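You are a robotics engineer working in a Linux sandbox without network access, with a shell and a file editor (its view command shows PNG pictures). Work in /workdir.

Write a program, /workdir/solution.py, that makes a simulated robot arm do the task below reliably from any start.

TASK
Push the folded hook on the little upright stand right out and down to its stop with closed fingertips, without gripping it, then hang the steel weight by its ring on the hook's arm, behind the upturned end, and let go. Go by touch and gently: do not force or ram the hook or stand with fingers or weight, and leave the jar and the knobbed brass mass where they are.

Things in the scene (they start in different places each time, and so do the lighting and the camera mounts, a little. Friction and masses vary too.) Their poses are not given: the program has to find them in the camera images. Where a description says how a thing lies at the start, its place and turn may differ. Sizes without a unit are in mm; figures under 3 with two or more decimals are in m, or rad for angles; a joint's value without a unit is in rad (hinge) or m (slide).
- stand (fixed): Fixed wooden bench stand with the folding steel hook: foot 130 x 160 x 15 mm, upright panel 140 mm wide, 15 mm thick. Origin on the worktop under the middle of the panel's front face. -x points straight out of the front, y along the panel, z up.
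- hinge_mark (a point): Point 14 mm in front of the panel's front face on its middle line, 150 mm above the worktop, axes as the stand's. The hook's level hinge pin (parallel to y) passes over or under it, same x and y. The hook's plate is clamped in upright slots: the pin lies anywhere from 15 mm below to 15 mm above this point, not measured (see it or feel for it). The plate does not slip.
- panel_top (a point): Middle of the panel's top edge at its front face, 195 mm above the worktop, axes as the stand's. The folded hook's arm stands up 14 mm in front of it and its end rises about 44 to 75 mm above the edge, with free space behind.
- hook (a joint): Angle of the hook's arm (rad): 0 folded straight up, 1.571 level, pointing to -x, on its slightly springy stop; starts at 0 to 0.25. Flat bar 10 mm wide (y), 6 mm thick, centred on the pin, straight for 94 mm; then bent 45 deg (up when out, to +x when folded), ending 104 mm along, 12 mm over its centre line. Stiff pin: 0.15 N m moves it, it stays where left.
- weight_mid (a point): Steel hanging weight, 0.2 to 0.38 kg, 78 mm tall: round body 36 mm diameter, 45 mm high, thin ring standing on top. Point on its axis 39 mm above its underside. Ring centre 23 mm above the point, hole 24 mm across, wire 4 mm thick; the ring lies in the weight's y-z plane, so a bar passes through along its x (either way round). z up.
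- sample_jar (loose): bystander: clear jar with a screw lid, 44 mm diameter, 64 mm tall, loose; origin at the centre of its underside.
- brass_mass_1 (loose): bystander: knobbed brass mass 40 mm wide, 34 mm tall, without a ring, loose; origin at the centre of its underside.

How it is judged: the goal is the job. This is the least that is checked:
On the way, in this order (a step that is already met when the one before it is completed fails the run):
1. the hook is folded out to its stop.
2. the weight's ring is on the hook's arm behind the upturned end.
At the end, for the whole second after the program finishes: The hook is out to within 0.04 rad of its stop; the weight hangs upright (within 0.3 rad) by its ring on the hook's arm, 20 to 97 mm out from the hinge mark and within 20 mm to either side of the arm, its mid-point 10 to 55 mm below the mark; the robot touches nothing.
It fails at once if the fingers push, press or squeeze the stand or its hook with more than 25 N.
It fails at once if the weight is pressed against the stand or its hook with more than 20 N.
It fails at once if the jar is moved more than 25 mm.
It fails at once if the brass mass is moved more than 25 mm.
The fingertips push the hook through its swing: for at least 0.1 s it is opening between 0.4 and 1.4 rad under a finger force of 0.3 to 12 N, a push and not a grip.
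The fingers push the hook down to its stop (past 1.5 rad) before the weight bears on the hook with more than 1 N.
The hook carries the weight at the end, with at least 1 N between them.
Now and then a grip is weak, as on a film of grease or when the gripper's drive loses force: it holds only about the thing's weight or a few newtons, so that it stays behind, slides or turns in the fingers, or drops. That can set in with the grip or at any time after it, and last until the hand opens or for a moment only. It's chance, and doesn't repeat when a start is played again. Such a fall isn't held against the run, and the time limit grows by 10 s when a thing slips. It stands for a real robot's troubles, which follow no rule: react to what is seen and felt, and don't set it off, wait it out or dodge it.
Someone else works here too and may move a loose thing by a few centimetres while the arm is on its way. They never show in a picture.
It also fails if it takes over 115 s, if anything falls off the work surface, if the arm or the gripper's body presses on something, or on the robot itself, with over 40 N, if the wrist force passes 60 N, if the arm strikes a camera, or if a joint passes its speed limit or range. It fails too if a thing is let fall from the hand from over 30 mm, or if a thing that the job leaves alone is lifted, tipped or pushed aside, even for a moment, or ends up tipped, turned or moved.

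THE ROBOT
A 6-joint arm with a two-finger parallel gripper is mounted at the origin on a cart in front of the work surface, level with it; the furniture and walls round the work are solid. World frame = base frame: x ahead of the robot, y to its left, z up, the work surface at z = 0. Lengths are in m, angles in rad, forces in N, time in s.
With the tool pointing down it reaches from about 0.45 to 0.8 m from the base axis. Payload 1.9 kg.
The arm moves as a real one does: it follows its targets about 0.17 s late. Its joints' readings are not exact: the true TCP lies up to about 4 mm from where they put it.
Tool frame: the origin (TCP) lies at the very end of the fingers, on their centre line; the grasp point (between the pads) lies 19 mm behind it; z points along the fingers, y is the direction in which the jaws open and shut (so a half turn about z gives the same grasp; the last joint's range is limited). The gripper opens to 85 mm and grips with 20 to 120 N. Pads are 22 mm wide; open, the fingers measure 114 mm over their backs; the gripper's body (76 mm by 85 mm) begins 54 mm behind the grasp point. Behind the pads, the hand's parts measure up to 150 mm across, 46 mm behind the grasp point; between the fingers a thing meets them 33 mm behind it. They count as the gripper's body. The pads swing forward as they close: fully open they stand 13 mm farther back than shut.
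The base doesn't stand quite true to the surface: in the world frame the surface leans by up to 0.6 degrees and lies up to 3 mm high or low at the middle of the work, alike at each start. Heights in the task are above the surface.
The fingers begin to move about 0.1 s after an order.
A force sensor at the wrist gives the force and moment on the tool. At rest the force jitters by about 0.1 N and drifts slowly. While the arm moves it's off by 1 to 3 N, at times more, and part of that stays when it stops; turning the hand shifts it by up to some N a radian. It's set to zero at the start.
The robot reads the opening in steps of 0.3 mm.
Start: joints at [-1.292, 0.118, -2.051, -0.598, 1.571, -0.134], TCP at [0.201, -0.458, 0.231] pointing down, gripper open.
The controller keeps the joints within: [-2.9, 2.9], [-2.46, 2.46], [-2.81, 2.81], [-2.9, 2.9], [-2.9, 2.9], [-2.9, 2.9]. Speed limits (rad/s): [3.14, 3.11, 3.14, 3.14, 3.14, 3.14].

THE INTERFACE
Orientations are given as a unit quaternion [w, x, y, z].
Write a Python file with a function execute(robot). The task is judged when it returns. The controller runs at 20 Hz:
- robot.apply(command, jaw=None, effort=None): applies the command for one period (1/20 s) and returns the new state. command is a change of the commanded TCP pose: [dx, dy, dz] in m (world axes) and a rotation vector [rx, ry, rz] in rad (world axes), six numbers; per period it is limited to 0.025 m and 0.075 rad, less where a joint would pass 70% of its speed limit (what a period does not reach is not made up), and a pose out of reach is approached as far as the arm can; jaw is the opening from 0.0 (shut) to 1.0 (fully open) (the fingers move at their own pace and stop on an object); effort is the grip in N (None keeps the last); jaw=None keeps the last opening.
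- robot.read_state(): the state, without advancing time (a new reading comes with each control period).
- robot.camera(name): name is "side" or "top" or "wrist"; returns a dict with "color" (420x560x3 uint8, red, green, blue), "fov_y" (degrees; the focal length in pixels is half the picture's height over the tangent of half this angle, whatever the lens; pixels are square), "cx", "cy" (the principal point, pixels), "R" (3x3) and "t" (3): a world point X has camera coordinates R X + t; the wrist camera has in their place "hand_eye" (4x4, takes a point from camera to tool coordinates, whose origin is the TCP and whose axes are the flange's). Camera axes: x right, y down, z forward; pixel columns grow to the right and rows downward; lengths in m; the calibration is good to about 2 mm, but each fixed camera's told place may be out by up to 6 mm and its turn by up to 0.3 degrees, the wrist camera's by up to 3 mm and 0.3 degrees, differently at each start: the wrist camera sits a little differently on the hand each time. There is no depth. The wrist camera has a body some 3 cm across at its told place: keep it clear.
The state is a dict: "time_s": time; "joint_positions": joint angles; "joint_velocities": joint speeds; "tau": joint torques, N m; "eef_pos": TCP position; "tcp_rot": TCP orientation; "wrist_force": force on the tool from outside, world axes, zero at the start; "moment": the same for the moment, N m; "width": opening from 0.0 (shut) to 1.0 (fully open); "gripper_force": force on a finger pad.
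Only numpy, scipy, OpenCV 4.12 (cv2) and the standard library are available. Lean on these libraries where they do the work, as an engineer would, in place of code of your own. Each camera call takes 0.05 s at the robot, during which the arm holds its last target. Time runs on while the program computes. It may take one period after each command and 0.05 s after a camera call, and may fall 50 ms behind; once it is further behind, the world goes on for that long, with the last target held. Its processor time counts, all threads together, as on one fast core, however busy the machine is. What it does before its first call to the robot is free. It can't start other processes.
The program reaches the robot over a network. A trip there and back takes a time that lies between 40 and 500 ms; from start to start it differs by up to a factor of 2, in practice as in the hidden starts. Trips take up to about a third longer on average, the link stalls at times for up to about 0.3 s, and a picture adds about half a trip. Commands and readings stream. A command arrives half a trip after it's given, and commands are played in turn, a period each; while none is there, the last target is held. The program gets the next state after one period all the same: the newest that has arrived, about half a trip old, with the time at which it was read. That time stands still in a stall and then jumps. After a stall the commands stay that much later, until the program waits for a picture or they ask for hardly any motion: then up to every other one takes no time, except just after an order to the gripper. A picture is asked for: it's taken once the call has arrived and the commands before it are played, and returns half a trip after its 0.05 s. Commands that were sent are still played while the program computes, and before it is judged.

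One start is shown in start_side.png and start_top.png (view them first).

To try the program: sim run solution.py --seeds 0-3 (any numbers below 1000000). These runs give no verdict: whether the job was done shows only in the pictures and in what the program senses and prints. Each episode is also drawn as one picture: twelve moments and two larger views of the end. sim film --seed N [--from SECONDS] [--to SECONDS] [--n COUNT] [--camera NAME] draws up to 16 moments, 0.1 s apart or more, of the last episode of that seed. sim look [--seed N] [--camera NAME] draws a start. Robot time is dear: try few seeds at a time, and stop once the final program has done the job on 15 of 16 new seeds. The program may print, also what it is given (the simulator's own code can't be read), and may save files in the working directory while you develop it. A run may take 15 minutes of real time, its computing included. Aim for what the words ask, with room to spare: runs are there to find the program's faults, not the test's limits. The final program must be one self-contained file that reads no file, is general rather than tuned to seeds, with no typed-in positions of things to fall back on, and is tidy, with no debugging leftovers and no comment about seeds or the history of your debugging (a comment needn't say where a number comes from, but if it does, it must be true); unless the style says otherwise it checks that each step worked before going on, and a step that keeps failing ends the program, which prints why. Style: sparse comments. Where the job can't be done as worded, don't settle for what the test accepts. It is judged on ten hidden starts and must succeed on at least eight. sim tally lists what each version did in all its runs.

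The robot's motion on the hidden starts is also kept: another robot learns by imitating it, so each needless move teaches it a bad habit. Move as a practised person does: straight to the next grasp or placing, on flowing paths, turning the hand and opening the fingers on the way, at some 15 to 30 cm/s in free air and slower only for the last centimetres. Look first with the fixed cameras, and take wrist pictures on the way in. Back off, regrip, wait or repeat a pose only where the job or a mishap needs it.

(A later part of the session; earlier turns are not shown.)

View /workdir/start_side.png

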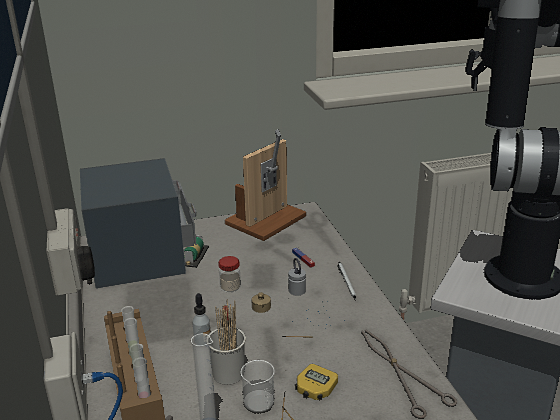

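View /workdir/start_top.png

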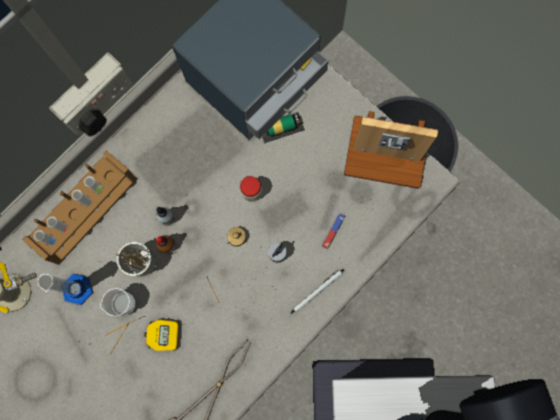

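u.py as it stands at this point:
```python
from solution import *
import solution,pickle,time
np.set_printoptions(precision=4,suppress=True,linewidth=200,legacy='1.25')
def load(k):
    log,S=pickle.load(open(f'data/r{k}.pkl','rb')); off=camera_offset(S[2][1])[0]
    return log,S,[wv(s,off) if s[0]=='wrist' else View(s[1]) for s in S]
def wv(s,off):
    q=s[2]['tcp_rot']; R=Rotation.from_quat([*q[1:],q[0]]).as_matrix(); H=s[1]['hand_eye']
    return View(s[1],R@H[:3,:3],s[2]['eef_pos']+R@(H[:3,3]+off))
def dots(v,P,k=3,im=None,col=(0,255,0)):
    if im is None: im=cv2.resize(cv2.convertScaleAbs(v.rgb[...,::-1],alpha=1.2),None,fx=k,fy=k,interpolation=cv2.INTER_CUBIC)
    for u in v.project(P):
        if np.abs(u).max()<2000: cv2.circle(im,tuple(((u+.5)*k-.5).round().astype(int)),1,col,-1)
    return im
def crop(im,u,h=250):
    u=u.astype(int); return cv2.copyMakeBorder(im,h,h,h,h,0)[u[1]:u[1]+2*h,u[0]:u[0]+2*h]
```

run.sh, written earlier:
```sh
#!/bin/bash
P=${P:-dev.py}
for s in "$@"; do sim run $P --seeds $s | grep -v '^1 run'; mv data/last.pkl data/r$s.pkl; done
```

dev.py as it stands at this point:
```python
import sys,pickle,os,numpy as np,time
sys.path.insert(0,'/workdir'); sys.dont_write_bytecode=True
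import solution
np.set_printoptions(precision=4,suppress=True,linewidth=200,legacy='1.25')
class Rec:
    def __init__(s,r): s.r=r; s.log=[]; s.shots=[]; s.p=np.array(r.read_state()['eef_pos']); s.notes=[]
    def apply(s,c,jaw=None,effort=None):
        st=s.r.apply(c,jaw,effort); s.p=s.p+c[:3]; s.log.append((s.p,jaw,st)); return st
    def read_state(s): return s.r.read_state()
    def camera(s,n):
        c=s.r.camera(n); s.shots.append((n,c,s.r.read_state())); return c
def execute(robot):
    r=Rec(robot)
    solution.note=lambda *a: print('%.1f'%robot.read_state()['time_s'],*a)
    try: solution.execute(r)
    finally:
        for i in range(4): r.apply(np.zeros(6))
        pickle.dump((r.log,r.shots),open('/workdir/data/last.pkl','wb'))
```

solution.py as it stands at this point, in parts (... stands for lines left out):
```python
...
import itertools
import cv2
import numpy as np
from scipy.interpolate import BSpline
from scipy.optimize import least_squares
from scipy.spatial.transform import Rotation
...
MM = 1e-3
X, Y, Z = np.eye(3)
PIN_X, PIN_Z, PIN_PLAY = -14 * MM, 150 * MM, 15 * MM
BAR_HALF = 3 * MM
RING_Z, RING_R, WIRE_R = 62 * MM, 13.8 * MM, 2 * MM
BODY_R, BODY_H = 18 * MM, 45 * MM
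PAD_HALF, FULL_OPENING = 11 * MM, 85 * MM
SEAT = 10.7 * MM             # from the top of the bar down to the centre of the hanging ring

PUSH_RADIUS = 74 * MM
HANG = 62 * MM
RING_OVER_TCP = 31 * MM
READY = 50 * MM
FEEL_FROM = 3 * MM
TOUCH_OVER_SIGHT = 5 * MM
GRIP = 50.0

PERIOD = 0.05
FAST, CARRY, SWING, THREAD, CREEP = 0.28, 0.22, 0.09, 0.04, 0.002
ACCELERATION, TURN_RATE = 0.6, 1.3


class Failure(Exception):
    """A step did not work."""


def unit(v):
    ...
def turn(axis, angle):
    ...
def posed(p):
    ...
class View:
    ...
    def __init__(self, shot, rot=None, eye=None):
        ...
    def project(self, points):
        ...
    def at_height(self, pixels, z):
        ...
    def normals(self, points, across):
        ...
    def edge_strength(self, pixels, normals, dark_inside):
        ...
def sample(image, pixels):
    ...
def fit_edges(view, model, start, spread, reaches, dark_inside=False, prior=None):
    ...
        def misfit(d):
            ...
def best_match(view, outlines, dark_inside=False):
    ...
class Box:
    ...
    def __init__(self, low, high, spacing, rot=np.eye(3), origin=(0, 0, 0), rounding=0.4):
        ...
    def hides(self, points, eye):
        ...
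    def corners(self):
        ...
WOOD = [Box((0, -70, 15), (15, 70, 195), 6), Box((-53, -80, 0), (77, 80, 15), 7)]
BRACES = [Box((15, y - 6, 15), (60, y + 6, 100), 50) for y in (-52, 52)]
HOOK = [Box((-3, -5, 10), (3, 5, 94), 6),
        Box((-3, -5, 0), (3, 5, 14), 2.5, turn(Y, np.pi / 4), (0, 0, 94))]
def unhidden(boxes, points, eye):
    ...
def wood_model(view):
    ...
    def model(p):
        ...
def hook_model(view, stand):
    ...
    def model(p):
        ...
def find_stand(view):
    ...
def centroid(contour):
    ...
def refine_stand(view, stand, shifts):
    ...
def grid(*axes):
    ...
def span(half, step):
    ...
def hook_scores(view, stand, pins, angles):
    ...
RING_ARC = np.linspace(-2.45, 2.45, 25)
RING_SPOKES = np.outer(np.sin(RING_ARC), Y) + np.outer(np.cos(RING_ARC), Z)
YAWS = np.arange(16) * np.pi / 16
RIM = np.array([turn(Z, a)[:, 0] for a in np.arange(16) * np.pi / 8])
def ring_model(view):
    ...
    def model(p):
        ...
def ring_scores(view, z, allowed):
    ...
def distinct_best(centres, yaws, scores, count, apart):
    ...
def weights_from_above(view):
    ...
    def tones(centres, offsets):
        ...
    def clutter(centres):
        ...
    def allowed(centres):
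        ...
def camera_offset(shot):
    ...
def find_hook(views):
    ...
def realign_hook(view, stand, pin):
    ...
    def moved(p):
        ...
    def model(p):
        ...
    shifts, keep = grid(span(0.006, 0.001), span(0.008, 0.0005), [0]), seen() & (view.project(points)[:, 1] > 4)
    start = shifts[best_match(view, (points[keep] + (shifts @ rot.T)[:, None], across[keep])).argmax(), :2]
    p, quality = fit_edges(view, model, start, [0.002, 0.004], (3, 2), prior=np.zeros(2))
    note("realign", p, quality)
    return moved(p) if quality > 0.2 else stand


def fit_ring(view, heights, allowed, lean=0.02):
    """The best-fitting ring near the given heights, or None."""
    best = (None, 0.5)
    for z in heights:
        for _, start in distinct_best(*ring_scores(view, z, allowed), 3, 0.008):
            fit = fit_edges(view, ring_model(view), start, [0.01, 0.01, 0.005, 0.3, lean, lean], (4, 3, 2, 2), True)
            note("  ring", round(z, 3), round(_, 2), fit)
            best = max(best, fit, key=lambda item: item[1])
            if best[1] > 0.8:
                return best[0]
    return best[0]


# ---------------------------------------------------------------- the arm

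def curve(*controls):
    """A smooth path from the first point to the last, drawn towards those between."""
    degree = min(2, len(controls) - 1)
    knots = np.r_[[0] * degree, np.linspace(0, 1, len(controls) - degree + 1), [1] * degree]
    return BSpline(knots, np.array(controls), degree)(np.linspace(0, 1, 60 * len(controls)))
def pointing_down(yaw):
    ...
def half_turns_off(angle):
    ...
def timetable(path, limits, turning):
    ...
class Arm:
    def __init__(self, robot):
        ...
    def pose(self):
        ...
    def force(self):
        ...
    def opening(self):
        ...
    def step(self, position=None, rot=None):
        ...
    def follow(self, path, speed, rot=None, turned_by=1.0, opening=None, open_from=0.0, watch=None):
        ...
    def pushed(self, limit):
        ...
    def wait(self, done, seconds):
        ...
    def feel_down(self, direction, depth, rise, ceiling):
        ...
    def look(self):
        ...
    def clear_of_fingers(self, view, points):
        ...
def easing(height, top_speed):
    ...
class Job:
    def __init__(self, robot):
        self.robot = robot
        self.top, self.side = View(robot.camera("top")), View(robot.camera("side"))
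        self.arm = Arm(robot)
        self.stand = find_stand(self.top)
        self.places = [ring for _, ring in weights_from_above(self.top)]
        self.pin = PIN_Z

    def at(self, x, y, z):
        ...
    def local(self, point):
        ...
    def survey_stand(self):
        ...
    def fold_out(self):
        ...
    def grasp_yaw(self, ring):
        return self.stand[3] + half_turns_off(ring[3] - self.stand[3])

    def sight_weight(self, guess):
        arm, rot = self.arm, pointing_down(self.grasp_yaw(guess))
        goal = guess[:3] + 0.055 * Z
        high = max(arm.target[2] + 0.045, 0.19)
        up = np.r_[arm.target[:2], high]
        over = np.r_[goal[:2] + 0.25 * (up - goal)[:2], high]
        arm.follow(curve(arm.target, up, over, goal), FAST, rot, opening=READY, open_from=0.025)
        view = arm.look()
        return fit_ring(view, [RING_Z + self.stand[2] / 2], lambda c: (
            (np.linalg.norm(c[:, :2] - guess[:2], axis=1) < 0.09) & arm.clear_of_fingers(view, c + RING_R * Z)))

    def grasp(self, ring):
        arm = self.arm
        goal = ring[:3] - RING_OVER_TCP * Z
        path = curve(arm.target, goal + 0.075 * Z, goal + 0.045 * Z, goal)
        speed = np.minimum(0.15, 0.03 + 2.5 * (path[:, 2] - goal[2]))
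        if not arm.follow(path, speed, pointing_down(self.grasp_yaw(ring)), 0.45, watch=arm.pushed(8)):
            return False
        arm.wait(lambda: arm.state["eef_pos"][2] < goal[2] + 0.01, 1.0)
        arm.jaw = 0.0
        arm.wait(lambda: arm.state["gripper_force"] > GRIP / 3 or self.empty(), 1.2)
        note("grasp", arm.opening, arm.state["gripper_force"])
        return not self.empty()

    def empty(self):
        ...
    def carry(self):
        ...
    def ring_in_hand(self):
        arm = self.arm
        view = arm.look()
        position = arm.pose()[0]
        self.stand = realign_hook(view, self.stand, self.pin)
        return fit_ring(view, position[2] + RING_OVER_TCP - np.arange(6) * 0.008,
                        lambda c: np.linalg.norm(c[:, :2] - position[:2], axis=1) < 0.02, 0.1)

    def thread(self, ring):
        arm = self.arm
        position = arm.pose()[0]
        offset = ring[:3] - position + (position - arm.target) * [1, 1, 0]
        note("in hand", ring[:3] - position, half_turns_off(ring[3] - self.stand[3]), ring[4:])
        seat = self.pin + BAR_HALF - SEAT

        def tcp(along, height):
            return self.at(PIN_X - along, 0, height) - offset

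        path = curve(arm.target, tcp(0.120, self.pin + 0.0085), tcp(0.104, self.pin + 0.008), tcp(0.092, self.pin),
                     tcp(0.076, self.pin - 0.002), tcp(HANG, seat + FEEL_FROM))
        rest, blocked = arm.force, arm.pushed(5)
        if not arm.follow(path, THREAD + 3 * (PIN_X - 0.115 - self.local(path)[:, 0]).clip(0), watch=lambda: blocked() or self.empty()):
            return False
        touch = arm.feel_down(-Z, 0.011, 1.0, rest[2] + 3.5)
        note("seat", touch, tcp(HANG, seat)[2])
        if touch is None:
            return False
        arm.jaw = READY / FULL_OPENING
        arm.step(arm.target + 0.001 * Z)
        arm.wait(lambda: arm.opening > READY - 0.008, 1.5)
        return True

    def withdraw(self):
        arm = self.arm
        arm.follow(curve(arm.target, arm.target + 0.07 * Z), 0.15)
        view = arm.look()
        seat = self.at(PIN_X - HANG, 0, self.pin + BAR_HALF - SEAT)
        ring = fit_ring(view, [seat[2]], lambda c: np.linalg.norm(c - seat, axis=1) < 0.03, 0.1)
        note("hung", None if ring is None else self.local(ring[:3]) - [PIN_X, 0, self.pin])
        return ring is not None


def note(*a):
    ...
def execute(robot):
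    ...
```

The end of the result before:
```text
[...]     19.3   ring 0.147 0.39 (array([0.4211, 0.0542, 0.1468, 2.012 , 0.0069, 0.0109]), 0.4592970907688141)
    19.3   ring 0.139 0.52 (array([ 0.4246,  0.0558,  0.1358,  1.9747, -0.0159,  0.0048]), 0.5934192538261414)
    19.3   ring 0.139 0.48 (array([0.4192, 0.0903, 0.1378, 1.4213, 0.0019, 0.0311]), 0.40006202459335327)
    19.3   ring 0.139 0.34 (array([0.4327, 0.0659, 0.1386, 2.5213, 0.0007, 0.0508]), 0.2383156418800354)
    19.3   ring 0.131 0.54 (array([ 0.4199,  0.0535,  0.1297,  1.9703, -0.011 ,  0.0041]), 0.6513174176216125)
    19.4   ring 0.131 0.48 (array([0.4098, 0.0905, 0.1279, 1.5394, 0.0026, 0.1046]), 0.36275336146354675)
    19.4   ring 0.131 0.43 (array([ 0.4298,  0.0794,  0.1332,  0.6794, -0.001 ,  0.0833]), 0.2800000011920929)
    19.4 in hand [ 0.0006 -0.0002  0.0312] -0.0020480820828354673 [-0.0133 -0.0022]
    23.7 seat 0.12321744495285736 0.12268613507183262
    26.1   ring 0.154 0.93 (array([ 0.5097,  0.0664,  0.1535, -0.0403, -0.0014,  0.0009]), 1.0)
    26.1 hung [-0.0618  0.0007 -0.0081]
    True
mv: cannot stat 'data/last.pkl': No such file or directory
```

```bash
cd /workdir; cat > t7.py <<'E'
from u import *
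D=[pickle.load(open(f'data/s{i}.pkl','rb')) for i in range(24)]
t,s=View(D[0]['top']),View(D[0]['side'])
a=cv2.resize(t.rgb[0:240,140:380,::-1],None,fx=4,fy=4,interpolation=cv2.INTER_CUBIC); b=cv2.resize(s.rgb[130:370,50:290,::-1],None,fx=4,fy=4,interpolation=cv2.INTER_CUBIC)
cv2.imwrite('a.png',cv2.convertScaleAbs(np.hstack([a,b]),alpha=1.4))
ims=[]
for d in D:
    v=View(d['top']); bench=np.median(v.tones[::8,::8].reshape(-1,3),0)
    m=(np.linalg.norm(cv2.blur(v.tones,(3,3))[...,1:]-bench[1:],axis=2)>.2).astype(np.uint8)
    m=cv2.morphologyEx(cv2.morphologyEx(m,cv2.MORPH_CLOSE,np.ones((7,7),np.uint8)),cv2.MORPH_OPEN,np.ones((31,31),np.uint8))
    o=v.rgb[...,::-1].copy(); o[m>0,2]=255; ims.append(cv2.resize(o,None,fx=.57,fy=.57,interpolation=cv2.INTER_AREA))
cv2.imwrite('b.png',np.vstack([np.hstack(ims[i:i+6]) for i in range(0,24,6)]))
E
python3 t7.py
```

View /workdir/a.png

View /workdir/b.png

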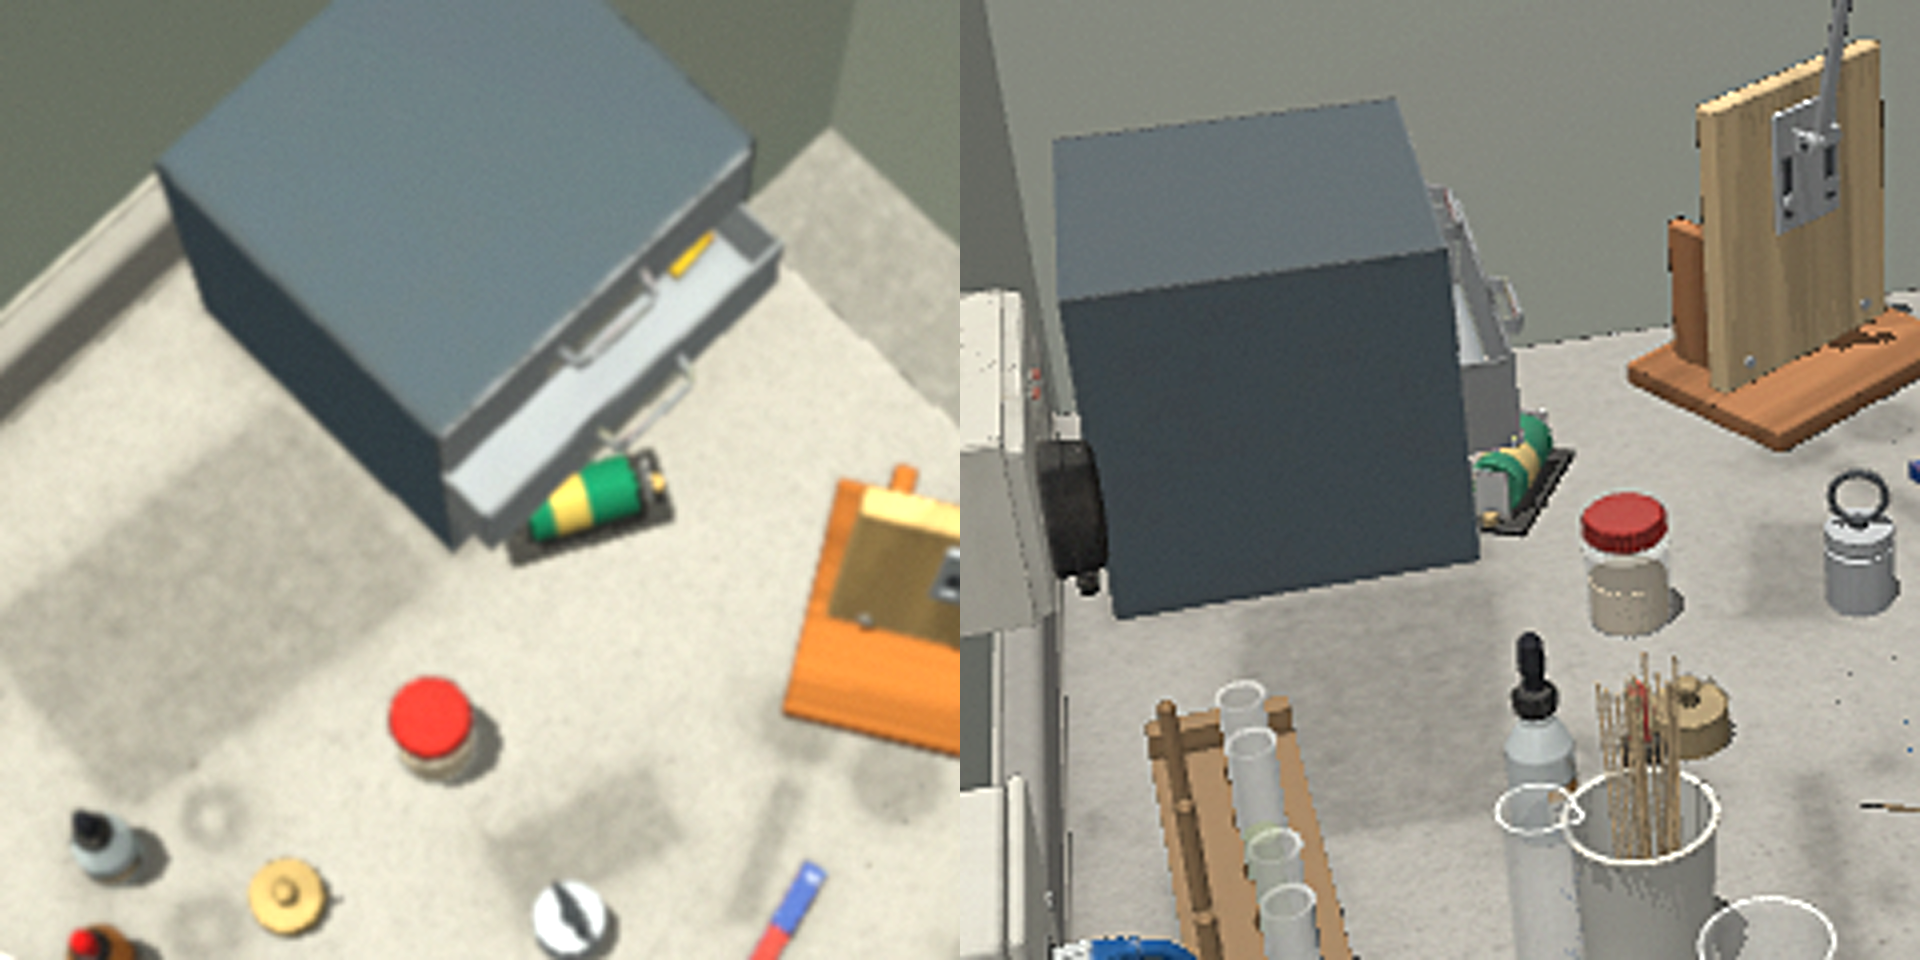

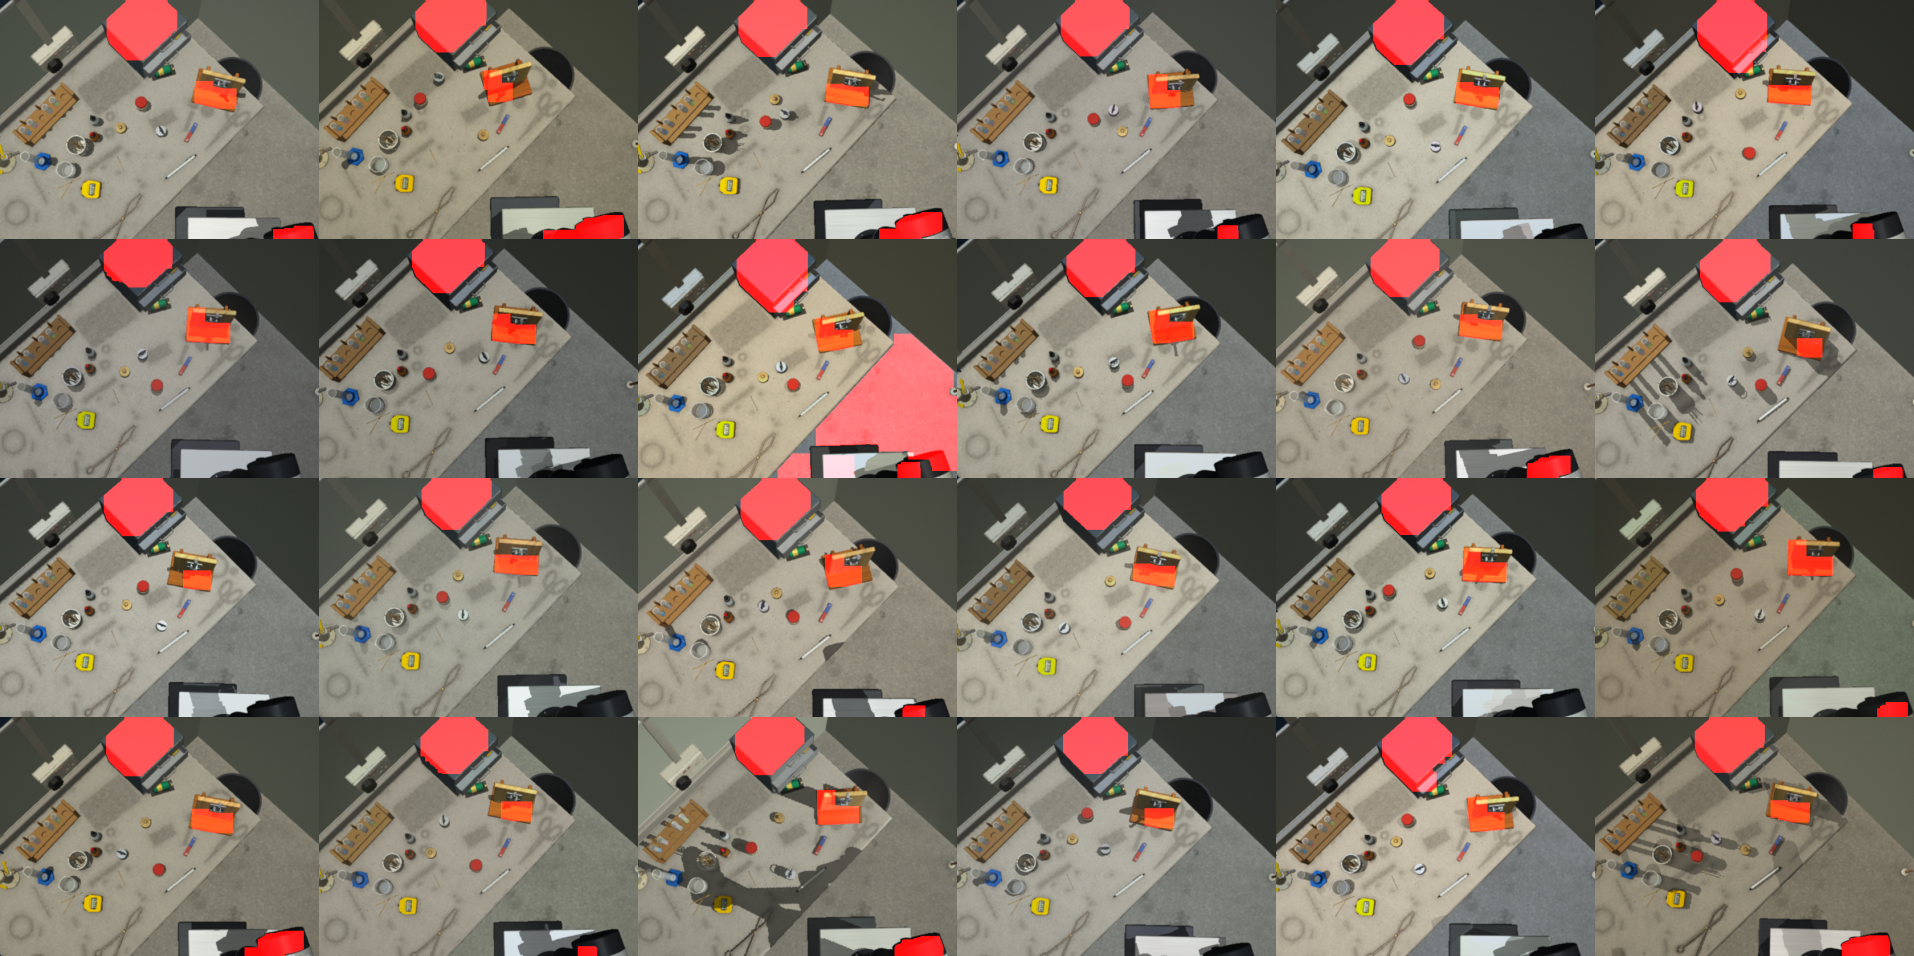

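```bash
cd /workdir; python3 - <<'E'
s=open('dev.py').read()
s=s.replace("        for i in range(4): r.apply(np.zeros(6))\n","")
open('dev.py','w').write(s)
s=open('solution.py').read()
a=s.index('def fit_ring'); b=s.index('# ---------------------------------------------------------------- the arm')
s=s[:a]+'''def fit_ring(view, start, lean):
    return fit_edges(view, ring_model(view), start, [0.01, 0.01, 0.005, 0.3, lean, lean], (4, 3, 2, 2), True)


def face_on(view, ring):
    """Whether the hole shows. Edge-on, a ring looks like any dark bar."""
    return abs(posed(ring)[1][:, 0] @ unit(view.eye - ring[:3])) > 0.19


def standing_ring(view, z, allowed):
    """The ring of the weight standing on the bench, or None."""
    best, best_rank = None, 0.0
    for score, start in distinct_best(*ring_scores(view, z, allowed), 4, 0.008):
        ring, quality = fit_ring(view, start, 0.02)
        note("  ring", round(score, 2), ring, round(quality, 2), face_on(view, ring))
        rank = (quality > 0.5) * (quality + face_on(view, ring))
        if rank > best_rank:
            best, best_rank = ring, rank
        if rank > 1.8:
            break
    return best


def ring_near(view, expected, shifts):
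    """The ring, moved by about one of the shifts (in its own axes) from where it is expected, or None."""
    shifts, starts = shifts @ posed(expected)[1].T, []
    for yaw, pitch in itertools.product((-0.4, -0.2, 0, 0.2, 0.4), (-0.25, 0, 0.25)):
        start = expected + [0, 0, 0, yaw, 0, pitch]
        points, across, _ = ring_model(view)(start)
        scores = best_match(view, (points[::2] + shifts[:, None], across[::2]), True)
        starts.append((scores.max(), start + np.r_[shifts[scores.argmax()], 0, 0, 0]))
    ring, quality = fit_ring(view, max(starts, key=lambda item: item[0])[1] * [1, 1, 1, 1, 1, 1], 0.1)
    note("  near", ring, quality)
    return ring if quality > 0.55 else None


def bulky_things(view):
    """Distance in pixels from each pixel of the top picture to any large thing on the bench."""
    bench = np.median(view.tones[::8, ::8].reshape(-1, 3), 0)
    odd = (np.linalg.norm(cv2.blur(view.tones, (3, 3))[..., 1:] - bench[1:], axis=2) > 0.2).astype(np.uint8)
    odd = cv2.morphologyEx(odd, cv2.MORPH_CLOSE, np.ones((5, 5), np.uint8))
    _, labels, stats, _ = cv2.connectedComponentsWithStats(cv2.morphologyEx(odd, cv2.MORPH_OPEN, np.ones((7, 7), np.uint8)))
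    bulky = (labels > 0) & (stats[labels, cv2.CC_STAT_AREA] > 3000)
    return cv2.distanceTransform((~bulky).astype(np.uint8), cv2.DIST_L2, 3)


'''+s[b:]
s=s.replace("TOUCH_OVER_SIGHT = 5","TOUCH_OVER_SIGHT = 4").replace("0.04, 0.002\n","0.04, 0.0025\n")
s=s.replace("        self.pin = PIN_Z\n","        self.pin = PIN_Z\n        self.room = bulky_things(self.top)\n")
s=s.replace('''        return self.stand[3] + half_turns_off(ring[3] - self.stand[3])
''','''        """Of the two half turns, the one nearer to the hook's, unless that crowds the wrist camera."""
        near = self.stand[3] + half_turns_off(ring[3] - self.stand[3])
        far = np.clip(near - np.pi * np.sign(near - 0.3), -2.3, 3.1)

        def room(yaw):
            camera = ring[:3] - RING_OVER_TCP * Z + pointing_down(yaw) @ [0.08, -0.018, -0.13]
            return sample(self.room, self.top.project(camera[None]))[0] * 0.0017
        note("room", room(near), room(far))
        return far if room(near) < 0.03 < room(far) else near
''')
a=s.index("        return fit_ring(view, [RING_Z"); b=s.index("    def grasp(self")
s=s[:a]+'''        ring = standing_ring(view, RING_Z + self.stand[2], lambda c: (
            (np.linalg.norm(c[:, :2] - guess[:2], axis=1) < 0.08) & arm.clear_of_fingers(view, c + RING_R * Z)))
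        return ring

'''+s[b:]
a=s.index("        return fit_ring(view, position"); b=s.index("    def thread(")
s=s[:a]+'''        expected = np.r_[position + RING_OVER_TCP * Z, self.stand[3], 0, 0]
        return ring_near(view, expected, grid(span(0.014, 0.001), [0], np.arange(-0.04, 0.007, 0.002)))

'''+s[b:]
s=s.replace("fit_ring(view, [seat[2]], lambda c: np.linalg.norm(c - seat, axis=1) < 0.03, 0.1)","ring_near(view, np.r_[seat, self.stand[3], 0, 0], grid(span(0.033, 0.001), span(0.003, 0.001), [0]))")
open('solution.py','w').write(s)
E
./run.sh 1 7 8 9 10 11 12 13 | grep -v drawn
```

```text
seed 1: ran (27.98 s, 0.35 s of it while the program computed)
  peaks (forces smoothed over 0.04 s; joint_speed as a share of its limit): {'wrist_N': 10.61, 'joint_speed': 0.38}
  printed:
    1.2 camera [ 0.0006  0.0032 -0.0007] 0.8600000143051147
    5.0 stand [ 0.5791  0.1383 -0.0021  0.2684 -0.0016 -0.0004] [ 0.5814  0.1319 -0.0048  0.2696  0.0043  0.0007] 0.8890917897224426
    5.1 hook 0.1405 0.12000000000000001 [(array([0.1407, 0.1189]), 0.6289035081863403), (array([0.1408, 0.114 ]), 0.8857989311218262)]
    10.0 touch 0.14472071196122765 0.1430430201618604 0.1447892102211442
    10.0 room 0.0 0.1011531
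    14.1   ring 0.85 [ 0.6125  0.3708  0.0591  2.8896  0.0001 -0.0146] 1.0 True
    14.1 weight [0.6067 0.3802 0.062  2.7489 0.     0.    ] [ 0.6125  0.3708  0.0591  2.8896  0.0001 -0.0146]
    14.1 room 0.0 0.08922644
    16.0 grasp 0.033233606557377046 49.978569662198424
    20.2 realign [ 0.0009 -0.0029] 0.7632906436920166
    20.2   near [ 0.4195  0.0868  0.1523  0.2706  0.013  -0.0095] 0.8304809331893921
    20.2 in hand [0.0011 0.0003 0.0322] 0.0009334313809987727 [ 0.013  -0.0095]
    24.2 seat 0.10240973815319741 0.10182497980402609
    26.5   near [ 0.5107  0.1091  0.1335  0.2725 -0.0055 -0.0039] 1.0
    26.5 hung [-0.0612  0.0003 -0.0082]
    True
seed 7: ran (29.44 s, 0.33 s of it while the program computed)
  peaks (forces smoothed over 0.04 s; joint_speed as a share of its limit): {'wrist_N': 10.71, 'joint_speed': 0.4}
  printed:
    1.6 camera [-0.0004  0.0019 -0.0002] 0.9599999785423279
    5.2 stand [ 0.5799  0.0914 -0.0024 -0.1227  0.0024 -0.0041] [ 0.5737  0.092  -0.0036 -0.1241  0.0012  0.0079] 0.8701592683792114
    5.3 hook 0.14150000000000001 0.23 [(array([0.1398, 0.2329]), 0.7630228400230408), (array([0.1432, 0.222 ]), 0.764237642288208)]
    11.4 touch 0.14434475167402283 0.14557339843332257 0.14551504774637766
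    11.4 room 0.0 0.11000736
    15.4   ring 0.93 [ 0.4669  0.1992  0.0586  2.1119  0.0003 -0.016 ] 0.96 True
    15.4 weight [0.4712 0.2027 0.062  2.1598 0.     0.    ] [ 0.4669  0.1992  0.0586  2.1119  0.0003 -0.016 ]
    15.4 room 0.0 0.111547664
    17.4 grasp 0.03455240046838407 22.25192802026868
    21.1 realign [ 0.004 -0.002] 0.80721116065979
    21.1   near [ 0.4077  0.1127  0.153  -0.1264 -0.0296 -0.0114] 0.8869805335998535
    21.1 in hand [0.0008 0.     0.0323] -0.0022777975778545123 [-0.0296 -0.0114]
    25.5 seat 0.10117894004424106 0.10118070104942259
    27.9   near [ 0.5028  0.0985  0.1319 -0.1257  0.0043  0.0031] 1.0
    27.9 hung [-0.0621 -0.0001 -0.0093]
    True
seed 8: ran (27.97 s, 0.25 s of it while the program computed)
  peaks (forces smoothed over 0.04 s; joint_speed as a share of its limit): {'wrist_N': 11.83, 'joint_speed': 0.32}; upsets: ['weight was moved 16 mm at 12.5 s']
  printed:
    2.0 camera [ 0.0004  0.0023 -0.0004] 0.9599999785423279
    5.8 stand [ 0.5741  0.0857 -0.002   0.1777 -0.0024 -0.0012] [ 0.5733  0.088  -0.0018  0.1822 -0.0038 -0.0006] 0.8550938367843628
    5.9 hook 0.15350000000000003 0.11 [(array([0.1531, 0.1113]), 0.7604750990867615), (array([0.1524, 0.1054]), 0.8031498193740845)]
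    10.4 touch 0.16116813781898848 0.1578361322470394 0.1567336588375741
    10.4 room 0.15914507 0.04514314
    13.8   ring 0.89 [ 0.4626  0.3083  0.0602  1.6294  0.0001 -0.011 ] 1.0 True
    13.8 weight [0.4543 0.2944 0.062  1.5708 0.     0.    ] [ 0.4626  0.3083  0.0602  1.6294  0.0001 -0.011 ]
    13.8 room 0.14703523 0.054666664
    15.9 grasp 0.03349736533957846 44.818819016218185
    19.4 realign [ 0.0008 -0.0026] 0.807692289352417
    19.4   near [ 0.4074  0.0578  0.1683  0.1796  0.0009 -0.007 ] 0.8935955762863159
    19.4 in hand [0.0004 0.     0.0317] -0.0025788769503212183 [ 0.0009 -0.007 ]
    23.5 seat 0.11966315201305167 0.11877373788189383
    26.5   near [ 0.4997  0.0727  0.1494  0.1832 -0.0023 -0.0037] 1.0
    26.5 hung [-0.0619  0.0003 -0.0088]
    True
seed 9: ran (27.3 s, 0.33 s of it while the program computed)
  peaks (forces smoothed over 0.04 s; joint_speed as a share of its limit): {'wrist_N': 11.51, 'joint_speed': 0.23}; upsets: ['weight was moved 22 mm at 13.1 s']
  printed:
    1.9 camera [-0.0002 -0.0001 -0.001 ] 0.8399999737739563
    5.8 stand [ 0.6065  0.0604 -0.001   0.1751  0.0014 -0.0024] [ 0.5993  0.0599 -0.0017  0.1767  0.0027 -0.0032] 0.8595466017723083
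    5.9 hook 0.15100000000000002 0.24000000000000002 [(array([0.1504, 0.2364]), 0.7251361012458801), (array([0.1515, 0.2365]), 0.8202847242355347)]
    11.5 touch 0.15631288308066782 0.1559829588538772 0.15500001844912292
    11.5 room 0.087104626 0.08826769
    14.4   ring 0.89 [ 0.4398  0.2603  0.0611  0.5123 -0.     -0.0044] 1.0 True
    14.4 weight [0.4677 0.2725 0.062  0.589  0.     0.    ] [ 0.4398  0.2603  0.0611  0.5123 -0.     -0.0044]
    14.4 room 0.10527393 0.108026884
    16.6 grasp 0.033233606557377046 47.828531547565944
    19.9 realign [ 0.002  -0.0021] 0.7242355346679688
    19.9   near [0.4339 0.0297 0.1637 0.1716 0.0089 0.0002] 0.8803688883781433
    19.9 in hand [0.0013 0.0001 0.0321] -0.005084061367679249 [0.0089 0.0002]
    23.1 seat 0.11519020792007004 0.1135053048436441
    25.8   near [ 0.5267  0.0445  0.1462  0.1636  0.0067 -0.0081] 1.0
    25.8 hung [-0.0617  0.0002 -0.0072]
    True
seed 10: ran (26.05 s, 0.37 s of it while the program computed)
  peaks (forces smoothed over 0.04 s; joint_speed as a share of its limit): {'wrist_N': 10.07, 'joint_speed': 0.56}
  printed:
    1.1 camera [ 0.0013  0.0031 -0.0026] 1.0
    4.5 stand [ 0.6028  0.0537 -0.0007 -0.1708  0.0044 -0.0019] [ 0.6017  0.0529 -0.0024 -0.1696  0.0063  0.0042] 0.8632469177246094
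    4.6 hook 0.14650000000000002 0.039999999999999994 [(array([0.1456, 0.0426]), 0.5659725666046143), (array([0.1488, 0.0437]), 0.7562379240989685)]
    11.0 touch 0.15042101028894486 0.15255196196780804 0.1516236747793603
    11.0 room 0.13340193 0.17399432
    13.7   ring 0.83 [ 0.403   0.3366  0.0598  2.0162 -0.0001 -0.0026] 1.0 True
    13.7 weight [0.4043 0.339  0.062  1.9635 0.     0.    ] [ 0.403   0.3366  0.0598  2.0162 -0.0001 -0.0026]
    13.7 room 0.13286513 0.1805188
    15.5 grasp 0.033233606557377046 49.13881693035364
    18.4 realign [ 0.0018 -0.003 ] 0.7641133666038513
    18.4   near [ 0.4361  0.0801  0.1578 -0.175  -0.0089  0.005 ] 0.8546223640441895
    18.4 in hand [ 0.0009 -0.0002  0.0316] -0.005443098408703939 [-0.0089  0.005 ]
    22.5 seat 0.10803235747674447 0.1080579851759205
    24.6   near [ 0.5292  0.062   0.1384 -0.1745  0.0027 -0.0061] 1.0
    24.6 hung [-0.0613  0.0006 -0.0089]
    True
seed 11: ran (26.95 s, 0.38 s of it while the program computed)
  peaks (forces smoothed over 0.04 s; joint_speed as a share of its limit): {'wrist_N': 9.94, 'joint_speed': 0.27}
  printed:
    1.1 camera [ 0.0021  0.0004 -0.0022] 0.9399999976158142
    4.7 stand [ 0.5625  0.0785 -0.0021 -0.2356  0.0011  0.0019] [ 0.568   0.0801 -0.0046 -0.2349  0.0054  0.0083] 0.9439535737037659
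    4.8 hook 0.139 0.24000000000000002 [(array([0.1394, 0.2365]), 0.78212970495224), (array([0.1404, 0.2497]), 0.8767958283424377)]
    11.6 touch 0.13979698562605974 0.14308675055979553 0.1440019911863058
    11.6 room 0.12913384 0.12754913
    14.4   ring 0.86 [ 0.4169  0.3266  0.0598  0.8971  0.0001 -0.0023] 0.98 True
    14.4 weight [0.4108 0.3282 0.062  0.9817 0.     0.    ] [ 0.4169  0.3266  0.0598  0.8971  0.0001 -0.0023]
    14.4 room 0.12919465 0.12844592
    16.4 grasp 0.03349736533957846 49.02970623224974
    19.2 realign [ 0.0005 -0.0012] 0.8205018043518066
    19.2   near [ 0.405   0.1183  0.1479 -0.2369 -0.0507 -0.0076] 0.8172120451927185
    19.2 in hand [ 0.0005 -0.0003  0.0319] -0.0019338945409388408 [-0.0507 -0.0076]
    23.2 seat 0.0974742221609117 0.09707867306025404
    25.5   near [ 0.4959  0.0957  0.1285 -0.2334 -0.0086  0.0007] 1.0
    25.5 hung [-0.0613  0.0003 -0.0081]
    True
seed 12: ran (25.09 s, 0.23 s of it while the program computed)
  peaks (forces smoothed over 0.04 s; joint_speed as a share of its limit): {'wrist_N': 10.41, 'joint_speed': 0.33}
  printed:
    1.3 camera [-0.0014  0.0014  0.0003] 0.9800000190734863
    4.9 stand [ 0.5756  0.1277 -0.0034 -0.1549  0.0034 -0.0035] [ 0.5734  0.1263 -0.002  -0.1487  0.004   0.004 ] 0.8888943195343018
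    5.0 hook 0.14100000000000001 0.06999999999999999 [(array([0.1409, 0.0615]), 0.579764187335968), (array([0.1431, 0.051 ]), 0.7058470249176025)]
    11.1 touch 0.14607380079994442 0.14752143206935547 0.14619663530123644
    11.1 room 0.0355812 0.18856265
    13.4   ring 0.93 [ 0.3741  0.2264  0.0585  2.8004 -0.0002 -0.0016] 1.0 True
    13.4 weight [0.3783 0.2321 0.062  2.7489 0.     0.    ] [ 0.3741  0.2264  0.0585  2.8004 -0.0002 -0.0016]
    13.4 room 0.03875658 0.1894953
    15.2 grasp 0.03349736533957846 48.35501840338111
    17.6 realign [ 0.0012 -0.0029] 0.8021234273910522
    17.6   near [ 0.4085  0.1501  0.1555 -0.1473 -0.0403  0.0009] 0.8392393589019775
    17.6 in hand [ 0.0018 -0.0004  0.0335] 0.0014799293013001424 [-0.0403  0.0009]
    21.5 seat 0.10247857967366783 0.1018121394114414
    23.7   near [ 0.5001  0.1344  0.1347 -0.1459  0.0071 -0.0041] 1.0
    23.7 hung [-0.0614  0.0006 -0.0083]
    True
seed 13: ran (26.49 s, 0.3 s of it while the program computed)
  peaks (forces smoothed over 0.04 s; joint_speed as a share of its limit): {'wrist_N': 9.9, 'joint_speed': 0.5}; upsets: ['weight was moved 32 mm at 8.2 s']
  printed:
    1.3 camera [-0.0002 -0.0003 -0.0002] 0.9200000166893005
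    4.9 stand [ 0.605   0.1166 -0.0014 -0.1069  0.0025 -0.0044] [ 0.5989  0.1158 -0.0039 -0.1082  0.003   0.0003] 0.8687425255775452
    5.0 hook 0.135 0.24000000000000002 [(array([0.1345, 0.2366]), 0.5985620617866516), (array([0.1354, 0.2134]), 0.7243378758430481)]
    10.6 touch 0.13777332526522532 0.1381296252453992 0.13903592847851365
    10.6 room 0.10041228 0.1707132
    13.5   ring 0.64 [ 0.3778  0.2817  0.0592  1.4911 -0.0002  0.0016] 0.68 True
    13.5   ring 0.28 [ 0.3734  0.2545  0.0598  1.8988 -0.0001  0.0007] 0.28 False
    13.5   ring 0.26 [0.4033 0.2732 0.059  2.5724 0.     0.015 ] 0.24 True
    13.5   ring 0.25 [0.3651 0.2588 0.0585 1.6011 0.0003 0.0035] 0.21 False
    13.5 weight [0.4031 0.3113 0.062  1.5708 0.     0.    ] [ 0.3778  0.2817  0.0592  1.4911 -0.0002  0.0016]
    13.5 room 0.11729801 0.20181526
    15.7 grasp 0.03455240046838407 22.464128751307726
    18.7 realign [ 0.0008 -0.0021] 0.8001126646995544
    18.7   near [ 0.431   0.1336  0.1467 -0.1047 -0.0129 -0.0013] 0.8799999952316284
    18.7 in hand [0.0002 0.0001 0.0333] 0.0035072357178747016 [-0.0129 -0.0013]
    22.8 seat 0.09448793545833108 0.09372186353408479
    25.1   near [ 0.5252  0.122   0.128  -0.1045  0.008  -0.0005] 0.9578121900558472
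    25.1 hung [-0.0607  0.0007 -0.0067]
    True
```

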